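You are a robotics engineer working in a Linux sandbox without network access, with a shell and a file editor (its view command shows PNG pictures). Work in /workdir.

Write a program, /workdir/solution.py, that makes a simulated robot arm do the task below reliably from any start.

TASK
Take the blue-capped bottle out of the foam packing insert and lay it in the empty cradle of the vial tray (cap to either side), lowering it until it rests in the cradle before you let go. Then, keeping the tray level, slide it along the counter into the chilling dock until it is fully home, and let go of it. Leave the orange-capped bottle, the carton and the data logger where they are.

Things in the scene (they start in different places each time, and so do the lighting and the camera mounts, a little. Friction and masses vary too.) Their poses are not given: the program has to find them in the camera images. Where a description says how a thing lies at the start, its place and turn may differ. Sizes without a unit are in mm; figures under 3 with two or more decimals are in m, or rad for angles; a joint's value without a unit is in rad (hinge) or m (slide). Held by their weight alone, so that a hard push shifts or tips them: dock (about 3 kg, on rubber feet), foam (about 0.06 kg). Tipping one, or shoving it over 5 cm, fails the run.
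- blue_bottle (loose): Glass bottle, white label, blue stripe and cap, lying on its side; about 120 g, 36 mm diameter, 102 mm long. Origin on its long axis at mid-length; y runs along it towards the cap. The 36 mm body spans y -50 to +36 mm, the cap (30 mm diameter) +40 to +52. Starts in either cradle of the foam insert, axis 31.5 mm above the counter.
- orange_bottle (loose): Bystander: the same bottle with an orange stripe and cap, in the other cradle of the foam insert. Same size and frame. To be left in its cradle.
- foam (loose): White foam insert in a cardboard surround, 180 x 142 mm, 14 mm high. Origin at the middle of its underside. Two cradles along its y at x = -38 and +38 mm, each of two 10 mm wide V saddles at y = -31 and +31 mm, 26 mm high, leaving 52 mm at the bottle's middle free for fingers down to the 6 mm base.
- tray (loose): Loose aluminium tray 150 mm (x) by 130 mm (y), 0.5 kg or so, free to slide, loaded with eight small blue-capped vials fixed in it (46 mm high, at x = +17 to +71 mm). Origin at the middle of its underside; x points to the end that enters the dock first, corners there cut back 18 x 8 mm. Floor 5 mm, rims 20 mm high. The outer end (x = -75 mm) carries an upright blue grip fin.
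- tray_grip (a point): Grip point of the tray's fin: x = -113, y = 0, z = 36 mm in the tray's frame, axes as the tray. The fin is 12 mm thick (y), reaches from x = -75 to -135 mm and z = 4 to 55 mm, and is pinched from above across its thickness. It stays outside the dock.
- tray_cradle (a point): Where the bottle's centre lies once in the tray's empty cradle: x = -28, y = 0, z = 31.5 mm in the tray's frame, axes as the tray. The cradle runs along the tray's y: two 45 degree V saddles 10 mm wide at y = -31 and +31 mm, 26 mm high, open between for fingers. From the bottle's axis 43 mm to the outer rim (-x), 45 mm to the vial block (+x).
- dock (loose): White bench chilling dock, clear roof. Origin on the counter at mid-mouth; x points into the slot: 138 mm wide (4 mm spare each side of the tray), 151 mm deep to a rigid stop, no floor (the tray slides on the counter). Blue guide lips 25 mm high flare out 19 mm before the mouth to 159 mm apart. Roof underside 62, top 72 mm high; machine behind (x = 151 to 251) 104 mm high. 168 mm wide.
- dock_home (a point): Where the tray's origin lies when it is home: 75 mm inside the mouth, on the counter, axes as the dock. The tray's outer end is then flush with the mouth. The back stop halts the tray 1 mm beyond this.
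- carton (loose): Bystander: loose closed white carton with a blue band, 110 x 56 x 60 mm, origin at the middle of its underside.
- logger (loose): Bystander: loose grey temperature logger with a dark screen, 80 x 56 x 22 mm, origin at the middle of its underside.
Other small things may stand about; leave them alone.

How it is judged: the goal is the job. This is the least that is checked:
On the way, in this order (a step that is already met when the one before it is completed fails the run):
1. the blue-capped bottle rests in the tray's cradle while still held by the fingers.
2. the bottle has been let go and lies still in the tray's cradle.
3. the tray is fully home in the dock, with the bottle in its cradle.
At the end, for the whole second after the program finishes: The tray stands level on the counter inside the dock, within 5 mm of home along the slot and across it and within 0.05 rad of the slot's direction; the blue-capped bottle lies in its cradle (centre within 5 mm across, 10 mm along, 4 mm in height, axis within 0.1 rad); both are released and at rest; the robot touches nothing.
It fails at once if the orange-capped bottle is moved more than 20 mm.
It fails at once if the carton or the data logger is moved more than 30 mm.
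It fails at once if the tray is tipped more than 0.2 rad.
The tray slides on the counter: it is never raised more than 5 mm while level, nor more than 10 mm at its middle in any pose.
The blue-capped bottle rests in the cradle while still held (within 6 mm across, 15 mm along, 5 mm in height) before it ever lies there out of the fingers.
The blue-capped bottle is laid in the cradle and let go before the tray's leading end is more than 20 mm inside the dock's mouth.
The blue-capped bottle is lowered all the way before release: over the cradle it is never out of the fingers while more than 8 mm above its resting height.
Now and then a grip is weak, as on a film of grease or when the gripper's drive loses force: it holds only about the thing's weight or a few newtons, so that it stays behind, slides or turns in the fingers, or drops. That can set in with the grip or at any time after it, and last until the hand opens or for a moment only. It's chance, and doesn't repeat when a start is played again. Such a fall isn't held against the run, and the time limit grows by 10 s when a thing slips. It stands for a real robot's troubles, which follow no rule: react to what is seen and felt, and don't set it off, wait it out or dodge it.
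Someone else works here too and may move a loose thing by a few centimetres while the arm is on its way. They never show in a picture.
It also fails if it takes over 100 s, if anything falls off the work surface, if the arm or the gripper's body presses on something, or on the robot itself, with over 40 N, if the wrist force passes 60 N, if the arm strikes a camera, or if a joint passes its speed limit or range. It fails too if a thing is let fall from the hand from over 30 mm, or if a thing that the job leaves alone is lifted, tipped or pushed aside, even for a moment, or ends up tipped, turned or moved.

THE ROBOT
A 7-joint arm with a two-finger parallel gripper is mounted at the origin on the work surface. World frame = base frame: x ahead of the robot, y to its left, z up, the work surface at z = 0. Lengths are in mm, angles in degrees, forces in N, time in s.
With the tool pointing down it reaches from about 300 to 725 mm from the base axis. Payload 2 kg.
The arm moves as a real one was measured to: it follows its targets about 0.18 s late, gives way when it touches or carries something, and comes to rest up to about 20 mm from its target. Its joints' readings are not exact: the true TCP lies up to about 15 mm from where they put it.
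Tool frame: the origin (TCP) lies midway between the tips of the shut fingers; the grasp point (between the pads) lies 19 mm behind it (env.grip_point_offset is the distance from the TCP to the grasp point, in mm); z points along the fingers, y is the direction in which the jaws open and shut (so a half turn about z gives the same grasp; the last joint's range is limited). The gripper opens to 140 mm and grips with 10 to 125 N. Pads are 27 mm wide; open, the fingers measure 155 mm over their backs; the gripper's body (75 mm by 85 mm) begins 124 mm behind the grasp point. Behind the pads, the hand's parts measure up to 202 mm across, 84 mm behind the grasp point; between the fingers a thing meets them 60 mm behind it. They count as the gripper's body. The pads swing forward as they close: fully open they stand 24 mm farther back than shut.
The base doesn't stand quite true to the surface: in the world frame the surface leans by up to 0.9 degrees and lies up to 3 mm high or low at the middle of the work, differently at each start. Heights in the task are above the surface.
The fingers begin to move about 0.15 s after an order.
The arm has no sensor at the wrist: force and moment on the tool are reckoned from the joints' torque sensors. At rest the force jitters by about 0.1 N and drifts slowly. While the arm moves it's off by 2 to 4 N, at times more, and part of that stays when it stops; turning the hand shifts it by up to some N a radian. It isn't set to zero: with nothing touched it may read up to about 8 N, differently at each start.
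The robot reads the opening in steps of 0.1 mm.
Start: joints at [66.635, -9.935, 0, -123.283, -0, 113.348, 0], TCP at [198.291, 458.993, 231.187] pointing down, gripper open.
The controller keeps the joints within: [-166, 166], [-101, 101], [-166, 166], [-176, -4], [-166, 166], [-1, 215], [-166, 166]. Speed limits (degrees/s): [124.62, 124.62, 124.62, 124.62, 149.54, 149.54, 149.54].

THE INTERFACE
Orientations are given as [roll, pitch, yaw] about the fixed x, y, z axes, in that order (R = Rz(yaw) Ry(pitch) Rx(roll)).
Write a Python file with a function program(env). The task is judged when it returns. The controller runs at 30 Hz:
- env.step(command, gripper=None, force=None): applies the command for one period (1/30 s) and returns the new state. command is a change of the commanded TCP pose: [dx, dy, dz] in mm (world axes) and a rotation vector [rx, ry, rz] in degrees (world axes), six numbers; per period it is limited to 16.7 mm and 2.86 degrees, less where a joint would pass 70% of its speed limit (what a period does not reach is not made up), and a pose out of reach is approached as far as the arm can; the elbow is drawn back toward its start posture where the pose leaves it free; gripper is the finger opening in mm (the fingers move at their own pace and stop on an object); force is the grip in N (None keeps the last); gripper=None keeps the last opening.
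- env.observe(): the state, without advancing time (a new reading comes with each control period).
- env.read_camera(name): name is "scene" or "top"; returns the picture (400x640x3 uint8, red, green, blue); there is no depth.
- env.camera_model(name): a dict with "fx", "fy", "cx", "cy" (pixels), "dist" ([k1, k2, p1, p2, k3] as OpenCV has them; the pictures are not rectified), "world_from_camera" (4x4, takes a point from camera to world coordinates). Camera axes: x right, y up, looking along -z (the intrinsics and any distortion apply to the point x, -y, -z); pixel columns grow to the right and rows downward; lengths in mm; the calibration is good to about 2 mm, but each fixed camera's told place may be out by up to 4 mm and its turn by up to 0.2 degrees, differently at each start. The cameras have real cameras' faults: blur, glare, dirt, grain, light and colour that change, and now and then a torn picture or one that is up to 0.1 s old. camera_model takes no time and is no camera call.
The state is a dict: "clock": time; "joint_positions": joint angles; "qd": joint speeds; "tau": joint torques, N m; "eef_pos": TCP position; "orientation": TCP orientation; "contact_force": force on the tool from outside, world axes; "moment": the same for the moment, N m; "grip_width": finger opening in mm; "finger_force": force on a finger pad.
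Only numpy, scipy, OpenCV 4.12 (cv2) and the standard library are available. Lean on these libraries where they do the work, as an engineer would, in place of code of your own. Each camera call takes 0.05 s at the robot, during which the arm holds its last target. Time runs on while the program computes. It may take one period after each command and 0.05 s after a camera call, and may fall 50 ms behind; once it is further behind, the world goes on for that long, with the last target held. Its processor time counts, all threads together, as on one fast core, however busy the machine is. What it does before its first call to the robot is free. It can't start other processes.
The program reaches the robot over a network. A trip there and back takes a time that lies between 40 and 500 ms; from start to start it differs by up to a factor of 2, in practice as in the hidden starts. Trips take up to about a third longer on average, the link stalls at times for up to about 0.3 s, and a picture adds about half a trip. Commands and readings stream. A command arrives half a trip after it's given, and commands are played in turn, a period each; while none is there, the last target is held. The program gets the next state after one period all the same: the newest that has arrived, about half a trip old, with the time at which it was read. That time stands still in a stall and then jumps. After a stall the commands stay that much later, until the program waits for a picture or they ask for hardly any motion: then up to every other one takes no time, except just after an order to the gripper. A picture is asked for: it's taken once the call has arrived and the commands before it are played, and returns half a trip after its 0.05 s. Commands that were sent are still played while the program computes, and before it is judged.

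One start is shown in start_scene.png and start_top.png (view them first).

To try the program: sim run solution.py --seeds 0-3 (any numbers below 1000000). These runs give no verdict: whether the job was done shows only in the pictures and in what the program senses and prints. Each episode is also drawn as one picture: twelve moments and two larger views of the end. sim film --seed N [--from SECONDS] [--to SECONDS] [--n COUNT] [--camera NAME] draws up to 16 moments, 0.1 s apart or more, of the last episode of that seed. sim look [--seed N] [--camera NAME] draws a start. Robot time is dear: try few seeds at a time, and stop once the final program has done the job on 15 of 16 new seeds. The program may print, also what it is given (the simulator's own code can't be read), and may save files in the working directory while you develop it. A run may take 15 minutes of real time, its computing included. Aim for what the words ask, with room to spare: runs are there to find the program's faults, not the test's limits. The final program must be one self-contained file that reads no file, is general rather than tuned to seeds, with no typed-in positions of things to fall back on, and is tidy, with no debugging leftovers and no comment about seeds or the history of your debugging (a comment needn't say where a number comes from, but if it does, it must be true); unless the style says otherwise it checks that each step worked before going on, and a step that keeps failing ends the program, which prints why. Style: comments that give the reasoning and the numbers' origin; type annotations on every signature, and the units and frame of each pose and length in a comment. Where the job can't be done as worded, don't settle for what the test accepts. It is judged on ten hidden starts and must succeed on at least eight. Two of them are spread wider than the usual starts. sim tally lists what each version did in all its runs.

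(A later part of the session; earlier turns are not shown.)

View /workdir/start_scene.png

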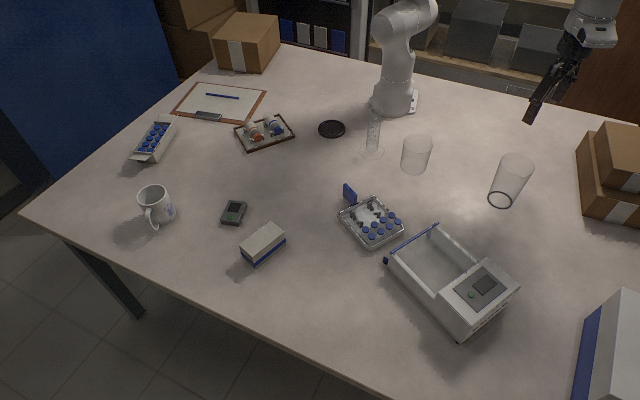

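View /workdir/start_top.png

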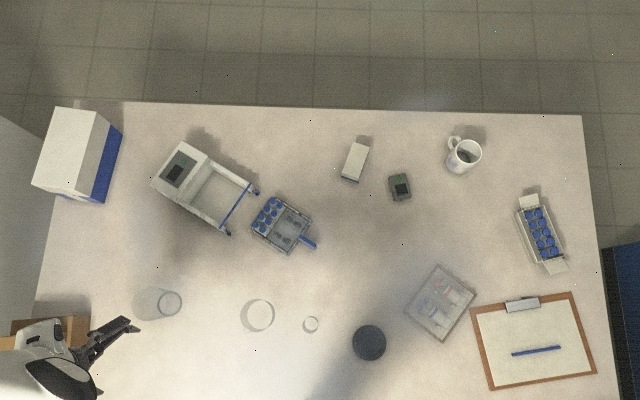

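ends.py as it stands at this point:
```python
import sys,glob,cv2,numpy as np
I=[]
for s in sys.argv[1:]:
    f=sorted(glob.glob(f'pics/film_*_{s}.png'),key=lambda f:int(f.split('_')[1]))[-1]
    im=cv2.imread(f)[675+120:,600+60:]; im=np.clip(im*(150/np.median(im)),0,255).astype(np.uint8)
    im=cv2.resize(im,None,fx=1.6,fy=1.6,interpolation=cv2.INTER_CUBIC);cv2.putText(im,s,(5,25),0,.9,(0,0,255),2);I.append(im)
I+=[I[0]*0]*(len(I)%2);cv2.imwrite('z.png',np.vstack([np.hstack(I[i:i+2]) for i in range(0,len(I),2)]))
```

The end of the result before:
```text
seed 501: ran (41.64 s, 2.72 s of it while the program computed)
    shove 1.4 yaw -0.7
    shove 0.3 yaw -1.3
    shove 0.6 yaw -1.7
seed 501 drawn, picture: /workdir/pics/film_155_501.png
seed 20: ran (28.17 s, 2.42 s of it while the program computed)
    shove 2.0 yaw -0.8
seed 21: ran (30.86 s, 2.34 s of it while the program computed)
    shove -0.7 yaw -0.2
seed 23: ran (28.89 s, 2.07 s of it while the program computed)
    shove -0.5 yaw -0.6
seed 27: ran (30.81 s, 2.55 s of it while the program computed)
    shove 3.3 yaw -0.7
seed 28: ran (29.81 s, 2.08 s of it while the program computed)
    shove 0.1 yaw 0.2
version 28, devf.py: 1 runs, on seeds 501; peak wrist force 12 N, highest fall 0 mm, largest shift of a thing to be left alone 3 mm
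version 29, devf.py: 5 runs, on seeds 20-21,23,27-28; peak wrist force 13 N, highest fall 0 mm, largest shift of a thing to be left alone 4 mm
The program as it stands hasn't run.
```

```bash
cd /workdir && md5sum solution.py; sim run solution.py --seeds 600-605 | grep -v "drawn\|printed\| degrees$\|fingertips"; python3 ends.py 600 601 602 603 604 605; sim tally | tail -1
```

View /workdir/z.png

```text
bd8970ab7d7d1d87bce6435ac5e51aa4  solution.py
seed 600: ran (55.17 s, 2.77 s of it while the program computed)
  peaks (forces smoothed over 0.04 s; joint_speed as a share of its limit): {'wrist_N': 10.29, 'joint_speed': 0.65}
     27.4 s  bottle lifted
     35.1 s  bottle down: hand 0.6 mm high, cap 1.5 mm along and 0.8 mm aside
     39.0 s  the bottle lies [0.  0.2 0. ] mm from the cradle's middle
     45.4 s  lined up: -112.3, -1.1 mm, -0.9 degrees in the dock's frame
     53.6 s  let go: the tray is -1.1 mm along, -1.2 mm across and -0.4 degrees from home
    done
seed 601: ran (57.73 s, 2.65 s of it while the program computed)
  peaks (forces smoothed over 0.04 s; joint_speed as a share of its limit): {'wrist_N': 14.64, 'joint_speed': 0.64}
     27.4 s  bottle lifted
     35.0 s  bottle down: hand -1.6 mm high, cap 3.0 mm along and 0.4 mm aside
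     39.0 s  the bottle lies [ 0.  -2.9  0. ] mm from the cradle's middle
     45.0 s  lined up: -112.9, -11.2 mm, -1.6 degrees in the dock's frame
     46.9 s  lined up: -109.7, -1.4 mm, -0.9 degrees in the dock's frame
     56.0 s  let go: the tray is -1.1 mm along, 1.5 mm across and -0.7 degrees from home
    done
seed 602: ran (55.17 s, 2.89 s of it while the program computed)
  peaks (forces smoothed over 0.04 s; joint_speed as a share of its limit): {'wrist_N': 10.84, 'joint_speed': 0.64}
     26.0 s  bottle lifted
     35.0 s  bottle down: hand 3.0 mm high, cap 3.2 mm along and 0.7 mm aside
     38.8 s  the bottle lies [ 0.  -0.8  0. ] mm from the cradle's middle
     45.2 s  lined up: -108.8, -5.6 mm, -1.6 degrees in the dock's frame
     53.6 s  let go: the tray is 0.1 mm along, -2.3 mm across and -0.4 degrees from home
    done
seed 603: ran (57.51 s, 2.86 s of it while the program computed)
  peaks (forces smoothed over 0.04 s; joint_speed as a share of its limit): {'wrist_N': 13.15, 'joint_speed': 0.64}
     27.9 s  bottle lifted
     36.1 s  bottle down: hand 0.2 mm high, cap 0.0 mm along and 0.0 mm aside
     40.2 s  the bottle lies [-0.  -0.1  0. ] mm from the cradle's middle
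     47.2 s  lined up: -114.8, -3.2 mm, -0.4 degrees in the dock's frame
     55.8 s  let go: the tray is -0.8 mm along, 0.2 mm across and -0.8 degrees from home
    done
seed 604: ran (59.37 s, 3.21 s of it while the program computed)
  peaks (forces smoothed over 0.04 s; joint_speed as a share of its limit): {'wrist_N': 11.09, 'joint_speed': 0.62}
     29.0 s  bottle lifted
     36.7 s  bottle down: hand 1.3 mm high, cap 4.9 mm along and 0.4 mm aside
     40.9 s  the bottle lies [ 0.  -4.5  0. ] mm from the cradle's middle
     46.7 s  lined up: -105.4, -7.7 mm, -1.6 degrees in the dock's frame
     48.7 s  lined up: -102.6, -3.4 mm, 0.5 degrees in the dock's frame
     57.8 s  let go: the tray is 0.1 mm along, -0.4 mm across and -1.1 degrees from home
    done
seed 605: ran (55.03 s, 3.07 s of it while the program computed)
  peaks (forces smoothed over 0.04 s; joint_speed as a share of its limit): {'wrist_N': 8.57, 'joint_speed': 0.63}
     27.2 s  bottle lifted
     33.8 s  bottle down: hand 1.5 mm high, cap 2.2 mm along and 1.4 mm aside
     37.7 s  the bottle lies [-0.  -0.9  0. ] mm from the cradle's middle
     43.3 s  lined up: -106.6, -7.3 mm, -1.2 degrees in the dock's frame
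     45.1 s  lined up: -103.0, -2.4 mm, 0.4 degrees in the dock's frame
     53.4 s  let go: the tray is -0.4 mm along, 1.3 mm across and -0.4 degrees from home
    done
6 run
version 30, solution.py as it stands: 6 runs, on seeds 600-605; peak wrist force 15 N, highest fall 0 mm, largest shift of a thing to be left alone 2 mm
```

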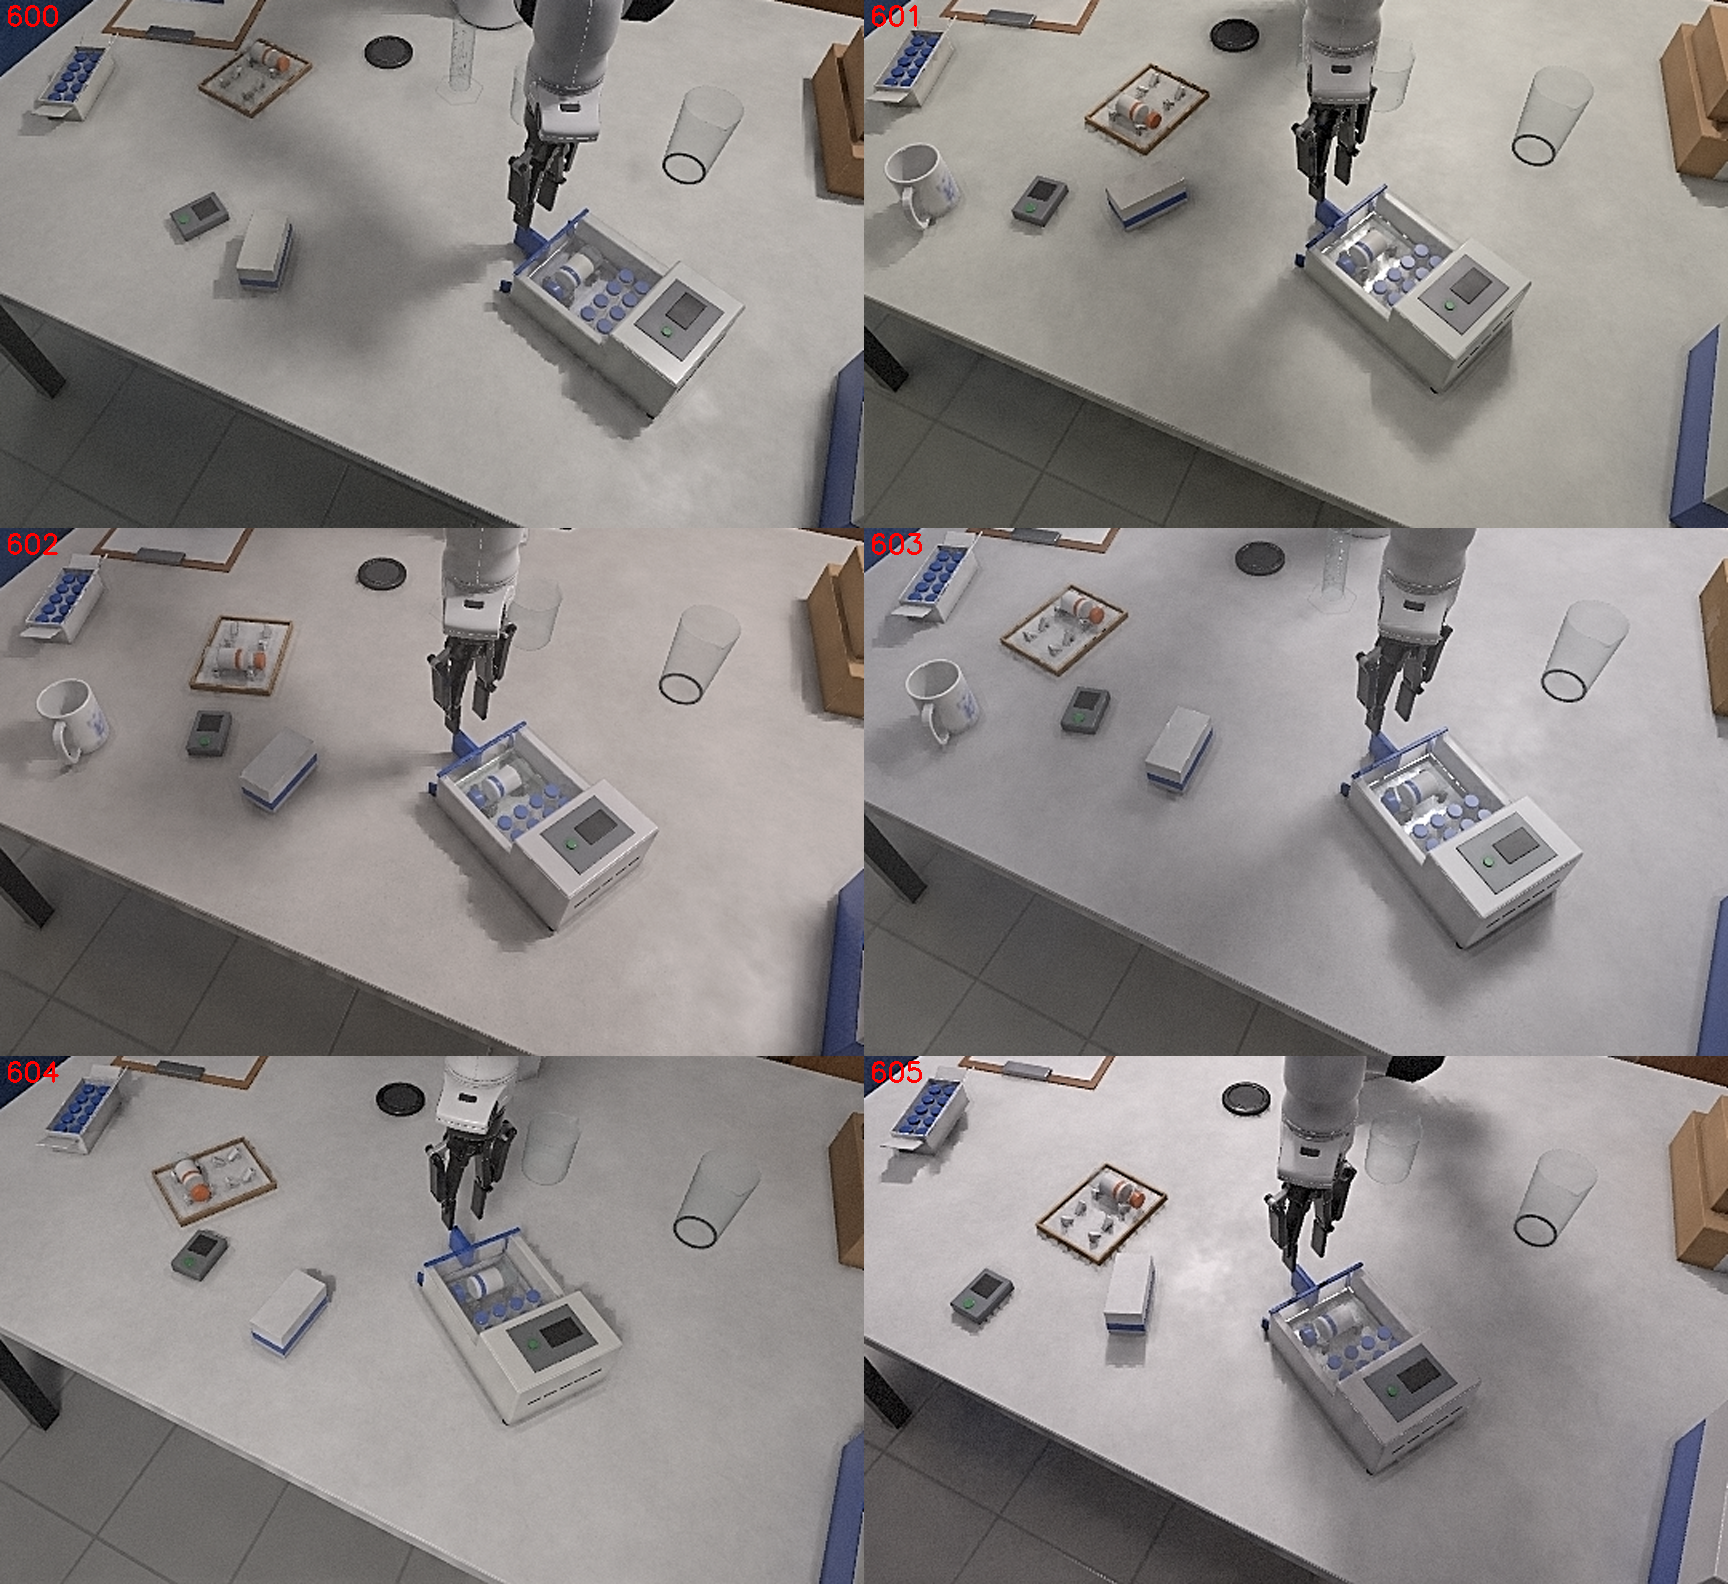

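```bash
cd /workdir && sim run solution.py --seeds 606-611 | grep -v "drawn\|printed\| degrees$\|fingertips are"; python3 ends.py 606 607 608 609 610 611; sim tally | tail -1
```

View /workdir/z.png

```text
seed 606: ran (52.93 s, 2.83 s of it while the program computed)
  peaks (forces smoothed over 0.04 s; joint_speed as a share of its limit): {'wrist_N': 9.35, 'joint_speed': 0.64}
     25.9 s  bottle lifted
     32.7 s  bottle down: hand 2.6 mm high, cap -0.1 mm along and 0.6 mm aside
     36.8 s  the bottle lies [-0.   1.4  0. ] mm from the cradle's middle
     42.9 s  lined up: -110.0, -5.9 mm, -1.6 degrees in the dock's frame
     51.3 s  let go: the tray is -0.2 mm along, 1.5 mm across and -0.6 degrees from home
    done
seed 607: ran (54.35 s, 2.52 s of it while the program computed)
  peaks (forces smoothed over 0.04 s; joint_speed as a share of its limit): {'wrist_N': 11.13, 'joint_speed': 0.64}
     25.8 s  bottle lifted
     34.0 s  bottle down: hand 0.6 mm high, cap 0.6 mm along and 0.7 mm aside
     37.8 s  the bottle lies [0. 0. 0.] mm from the cradle's middle
     44.1 s  lined up: -121.4, -1.2 mm, -1.0 degrees in the dock's frame
     52.8 s  let go: the tray is -1.7 mm along, -0.3 mm across and -2.1 degrees from home
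    done
seed 608: ran (57.49 s, 2.88 s of it while the program computed)
  peaks (forces smoothed over 0.04 s; joint_speed as a share of its limit): {'wrist_N': 9.76, 'joint_speed': 0.65}
     24.6 s  bottle lifted
     32.6 s  bottle down: hand 0.2 mm high, cap 7.5 mm along and 0.0 mm aside
     38.7 s  bottle down: hand -0.2 mm high, cap 4.4 mm along and 0.5 mm aside
     42.5 s  the bottle lies [-0.  -2.5  0. ] mm from the cradle's middle
     47.5 s  lined up: -112.3, -1.5 mm, -0.6 degrees in the dock's frame
     55.9 s  let go: the tray is -0.3 mm along, -1.2 mm across and -0.8 degrees from home
    done
seed 609: ran (56.32 s, 2.26 s of it while the program computed)
  peaks (forces smoothed over 0.04 s; joint_speed as a share of its limit): {'wrist_N': 10.44, 'joint_speed': 0.63}
     25.8 s  bottle lifted
     33.3 s  bottle down: hand -1.1 mm high, cap 3.3 mm along and 0.9 mm aside
     37.4 s  the bottle lies [ 0.  -2.9  0. ] mm from the cradle's middle
     44.2 s  lined up: -103.9, -11.8 mm, -2.0 degrees in the dock's frame
     46.0 s  lined up: -103.3, 0.6 mm, 0.5 degrees in the dock's frame
     54.6 s  let go: the tray is -0.3 mm along, 1.8 mm across and -0.9 degrees from home
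    done
seed 610: ran (58.16 s, 2.12 s of it while the program computed)
  peaks (forces smoothed over 0.04 s; joint_speed as a share of its limit): {'wrist_N': 12.1, 'joint_speed': 0.65}
     29.1 s  bottle lifted
     38.1 s  bottle down: hand 0.5 mm high, cap 6.0 mm along and 0.7 mm aside
     42.4 s  the bottle lies [ 0.  -4.5  0. ] mm from the cradle's middle
     48.3 s  lined up: -112.0, -6.8 mm, -1.6 degrees in the dock's frame
     56.5 s  let go: the tray is -0.3 mm along, 0.2 mm across and -0.8 degrees from home
    done
seed 611: ran (52.34 s, 2.87 s of it while the program computed)
  peaks (forces smoothed over 0.04 s; joint_speed as a share of its limit): {'wrist_N': 9.58, 'joint_speed': 0.65}
     25.2 s  bottle lifted
     32.9 s  bottle down: hand 0.8 mm high, cap -0.8 mm along and 1.2 mm aside
     37.0 s  the bottle lies [-0.  1.  0.] mm from the cradle's middle
     42.6 s  lined up: -110.4, 1.4 mm, -0.8 degrees in the dock's frame
     50.7 s  let go: the tray is -0.8 mm along, -0.6 mm across and -0.9 degrees from home
    done
6 run
version 30, solution.py as it stands: 12 runs, on seeds 600-611; peak wrist force 15 N, highest fall 0 mm, largest shift of a thing to be left alone 3 mm
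```

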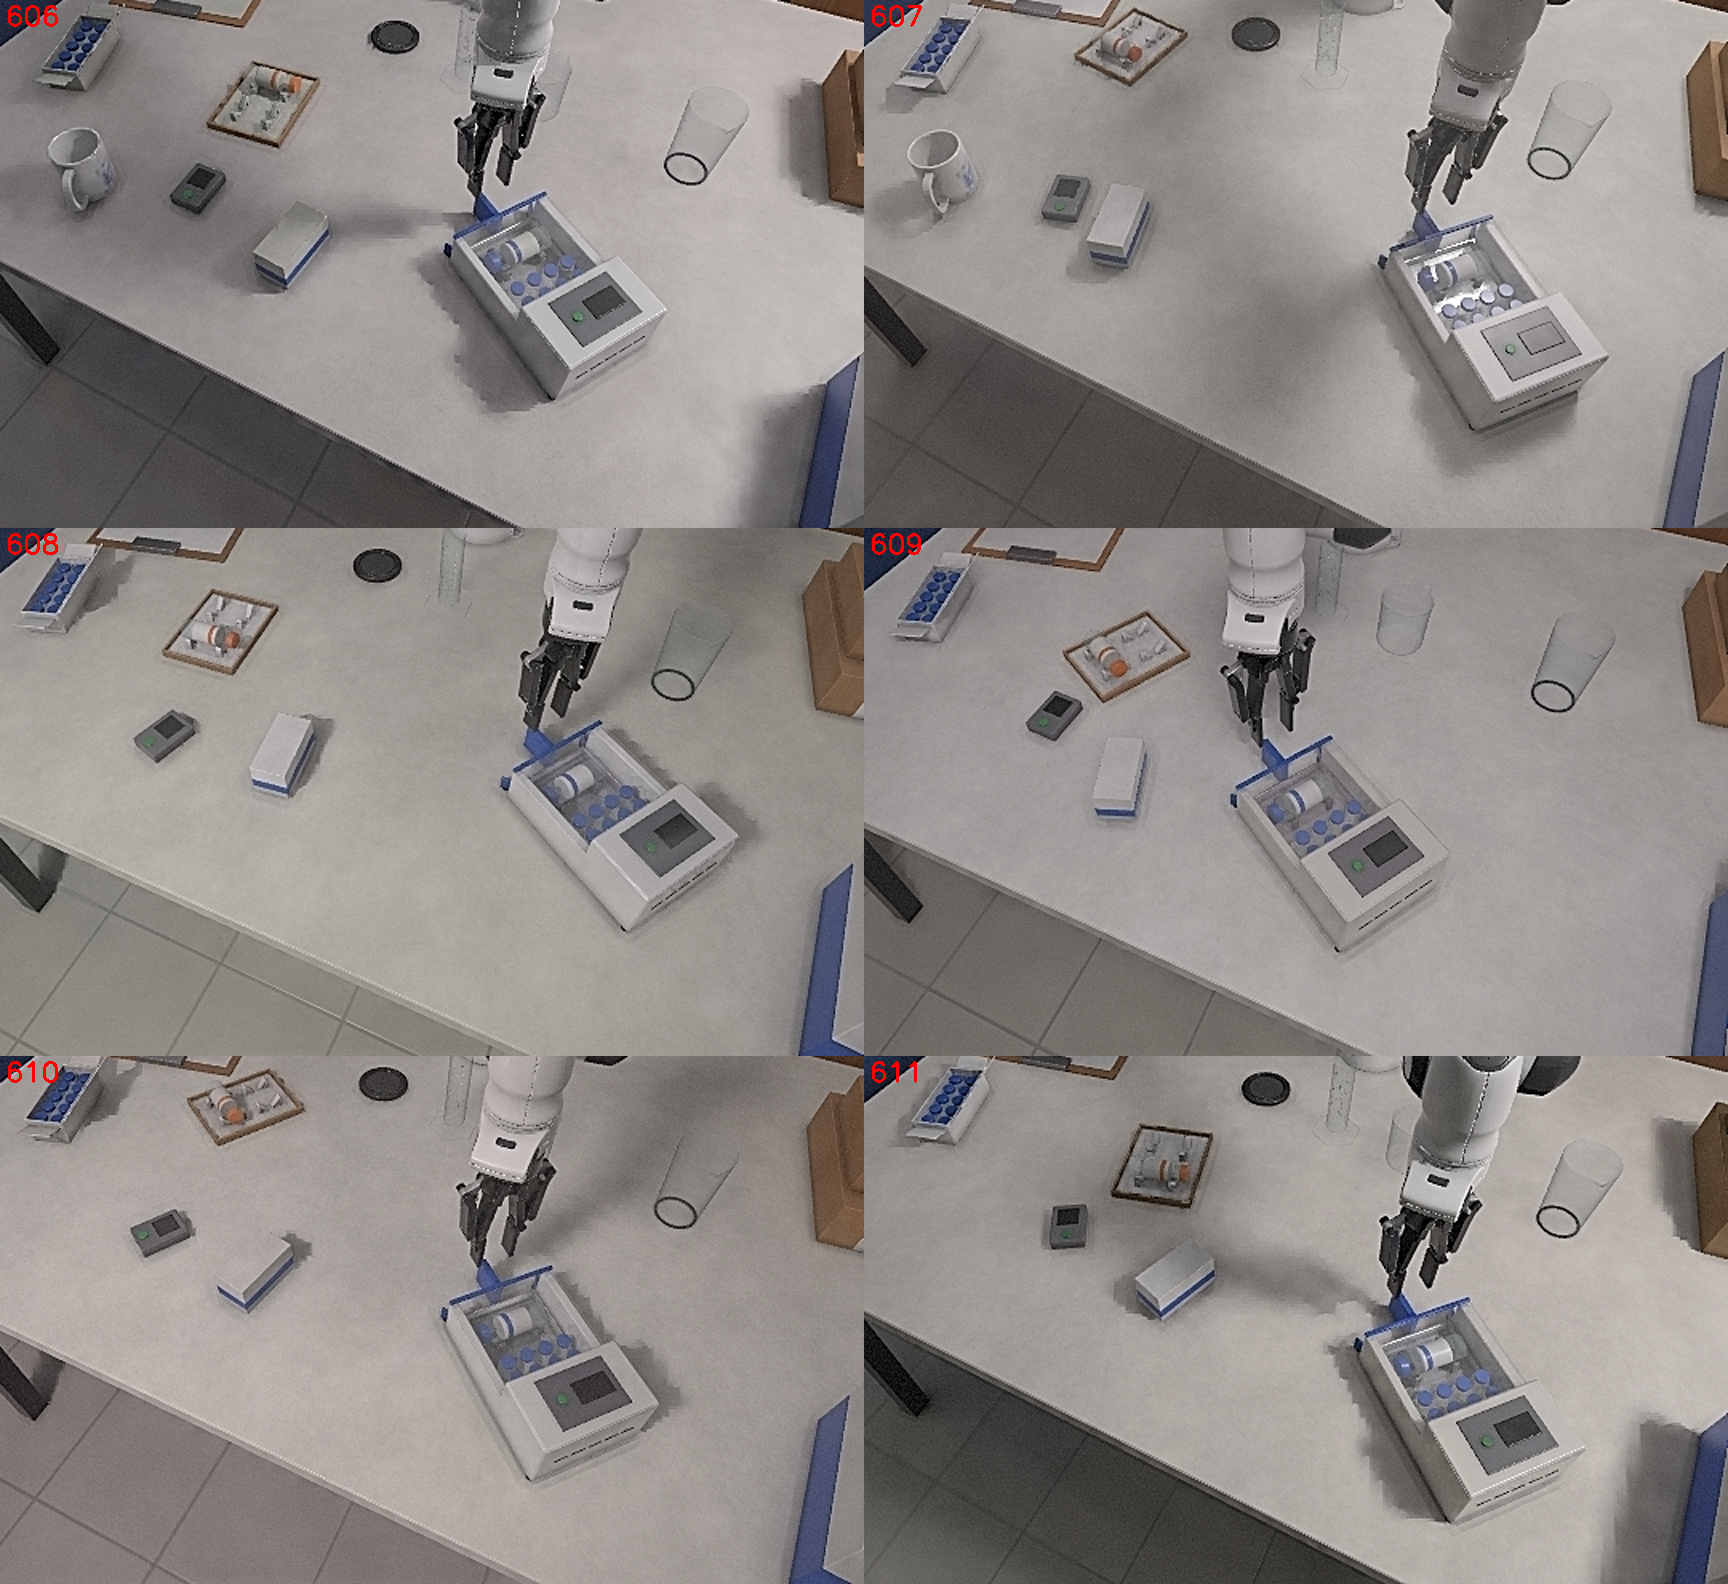

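```bash
cd /workdir && sim run solution.py --seeds 612-615 | grep -v "drawn\|printed\| degrees$\|fingertips are"; python3 ends.py 612 613 614 615; sim tally; md5sum solution.py; grep -n -i "seed\|debug\|open(" solution.py
```

View /workdir/z.png

```text
seed 612: ran (62.69 s, 3.36 s of it while the program computed)
  peaks (forces smoothed over 0.04 s; joint_speed as a share of its limit): {'wrist_N': 11.26, 'joint_speed': 0.65}
     28.0 s  no firm grip on the bottle: letting go
     36.2 s  bottle lifted
     43.7 s  bottle down: hand 0.5 mm high, cap -1.0 mm along and 0.9 mm aside
     47.6 s  the bottle lies [0.  0.7 0. ] mm from the cradle's middle
     52.7 s  lined up: -115.6, -4.4 mm, -1.2 degrees in the dock's frame
     61.1 s  let go: the tray is -0.1 mm along, 1.5 mm across and -0.7 degrees from home
    done
seed 613: ran (55.46 s, 3.76 s of it while the program computed)
  peaks (forces smoothed over 0.04 s; joint_speed as a share of its limit): {'wrist_N': 11.67, 'joint_speed': 0.64}
     27.4 s  bottle lifted
     35.8 s  bottle down: hand 0.1 mm high, cap 0.0 mm along and 0.0 mm aside
     40.1 s  the bottle lies [-0.   0.7  0. ] mm from the cradle's middle
     45.3 s  lined up: -108.2, -2.7 mm, -1.8 degrees in the dock's frame
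     53.7 s  let go: the tray is 0.2 mm along, -2.4 mm across and -0.9 degrees from home
    done
seed 614: ran (56.73 s, 2.4 s of it while the program computed)
  peaks (forces smoothed over 0.04 s; joint_speed as a share of its limit): {'wrist_N': 11.04, 'joint_speed': 0.51}
     26.6 s  bottle lifted
     36.7 s  bottle down: hand -0.5 mm high, cap 3.1 mm along and 0.5 mm aside
     40.8 s  the bottle lies [ 0.  -3.7  0. ] mm from the cradle's middle
     46.5 s  lined up: -122.5, -2.5 mm, -1.2 degrees in the dock's frame
     55.0 s  let go: the tray is -0.2 mm along, -1.2 mm across and -0.4 degrees from home
    done
seed 615: ran (55.78 s, 3.23 s of it while the program computed)
  peaks (forces smoothed over 0.04 s; joint_speed as a share of its limit): {'wrist_N': 10.22, 'joint_speed': 0.5}
     26.7 s  bottle lifted
     35.6 s  bottle down: hand 0.8 mm high, cap 1.8 mm along and 1.9 mm aside
     39.4 s  the bottle lies [ 0.  -0.3  0. ] mm from the cradle's middle
     45.7 s  lined up: -109.4, -1.6 mm, -1.7 degrees in the dock's frame
     54.1 s  let go: the tray is -0.7 mm along, -2.3 mm across and -0.8 degrees from home
    done
4 run
versions 1-18: 38 runs
version 19, devf.py: 1 runs, on seeds 25; peak wrist force 15 N, highest fall 54 mm, largest shift of a thing to be left alone 2 mm
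version 20, devf.py: 2 runs, on seeds 28-29; peak wrist force 10 N, highest fall 0 mm, largest shift of a thing to be left alone 2 mm
version 21, cap2.py: 82 runs, on seeds 30-59,109,301,400-449; peak wrist force 0 N, highest fall 0 mm, largest shift of a thing to be left alone 0 mm
version 22, solution.py: 10 runs, on seeds 100-109; peak wrist force 12 N, highest fall 0 mm, largest shift of a thing to be left alone 4 mm
version 23, devf.py: 1 runs, on seeds 109; peak wrist force 10 N, highest fall 13 mm, largest shift of a thing to be left alone 1 mm
version 24, solution.py: 6 runs, on seeds 200-205; peak wrist force 12 N, highest fall 0 mm, largest shift of a thing to be left alone 5 mm
version 25, solution.py: 6 runs, on seeds 300-305; peak wrist force 13 N, highest fall 0 mm, largest shift of a thing to be left alone 3 mm
version 26, dev.py: 2 runs, on seeds 301,433; peak wrist force 11 N, highest fall 0 mm, largest shift of a thing to be left alone 4 mm
version 27, solution.py: 6 runs, on seeds 500-505; peak wrist force 16 N, highest fall 0 mm, largest shift of a thing to be left alone 9 mm
version 28, devf.py: 1 runs, on seeds 501; peak wrist force 12 N, highest fall 0 mm, largest shift of a thing to be left alone 3 mm
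version 29, devf.py: 5 runs, on seeds 20-21,23,27-28; peak wrist force 13 N, highest fall 0 mm, largest shift of a thing to be left alone 4 mm
version 30, solution.py as it stands: 16 runs, on seeds 600-615; peak wrist force 15 N, highest fall 0 mm, largest shift of a thing to be left alone 3 mm
bd8970ab7d7d1d87bce6435ac5e51aa4  solution.py
```

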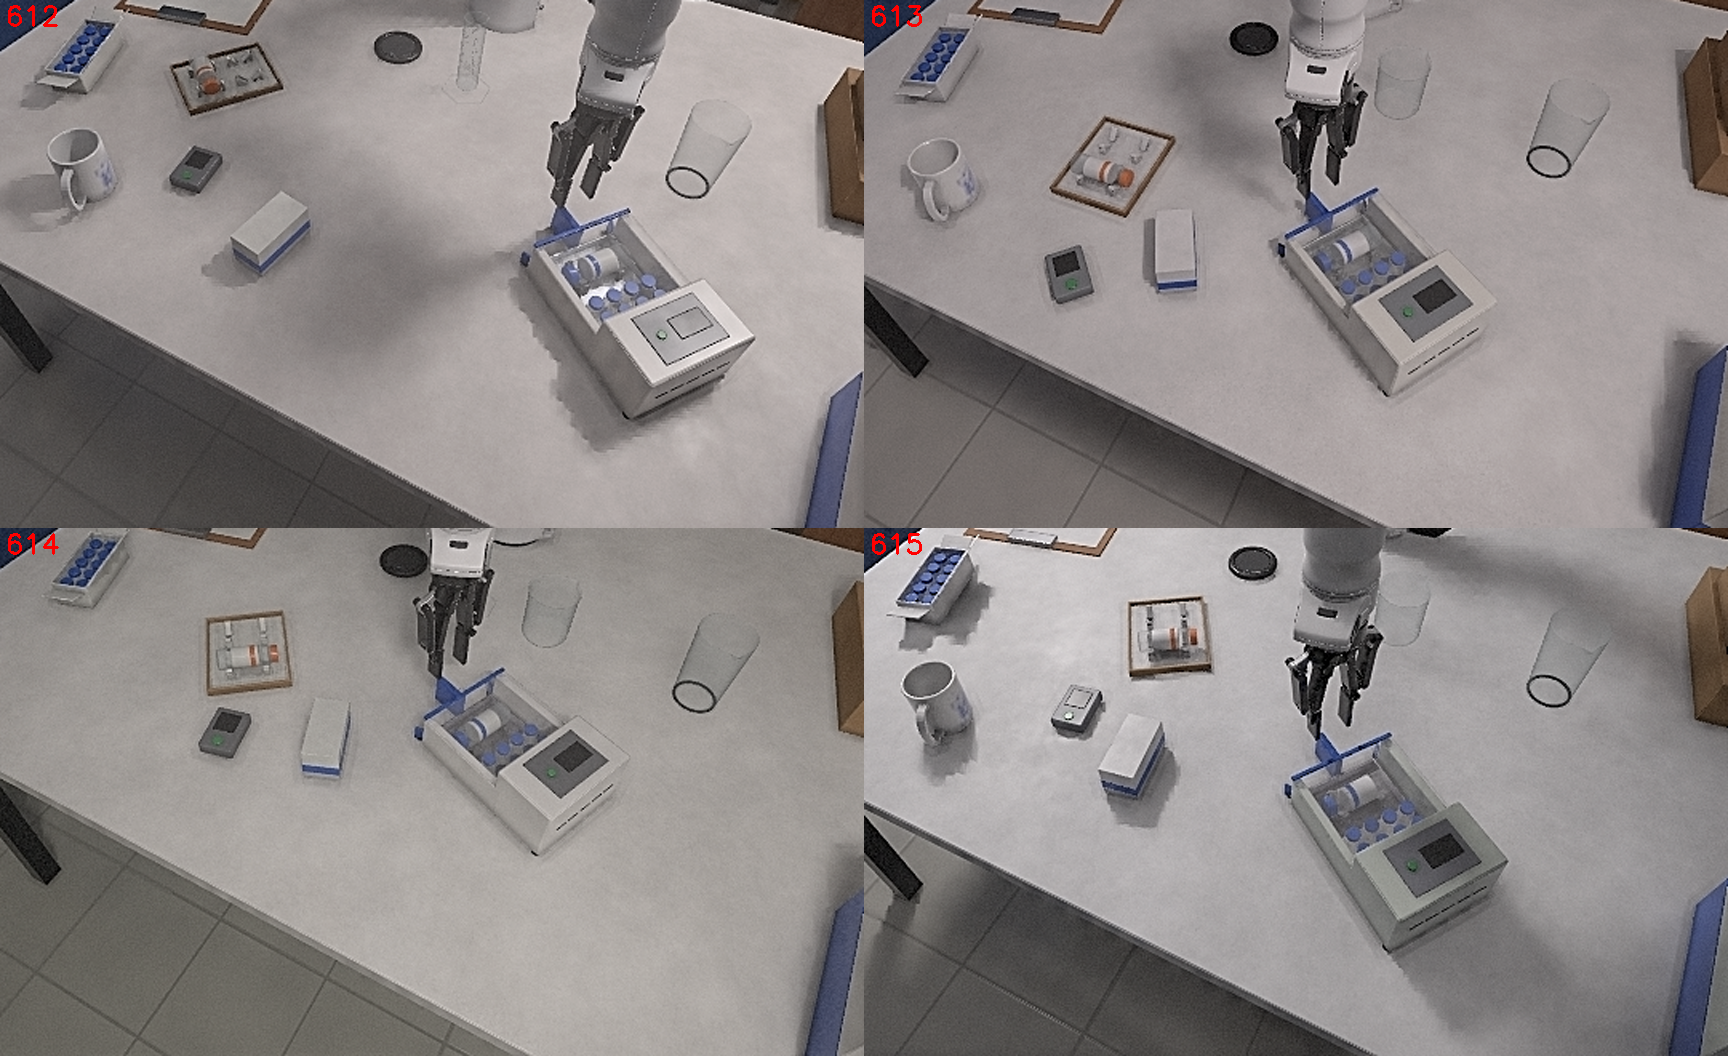

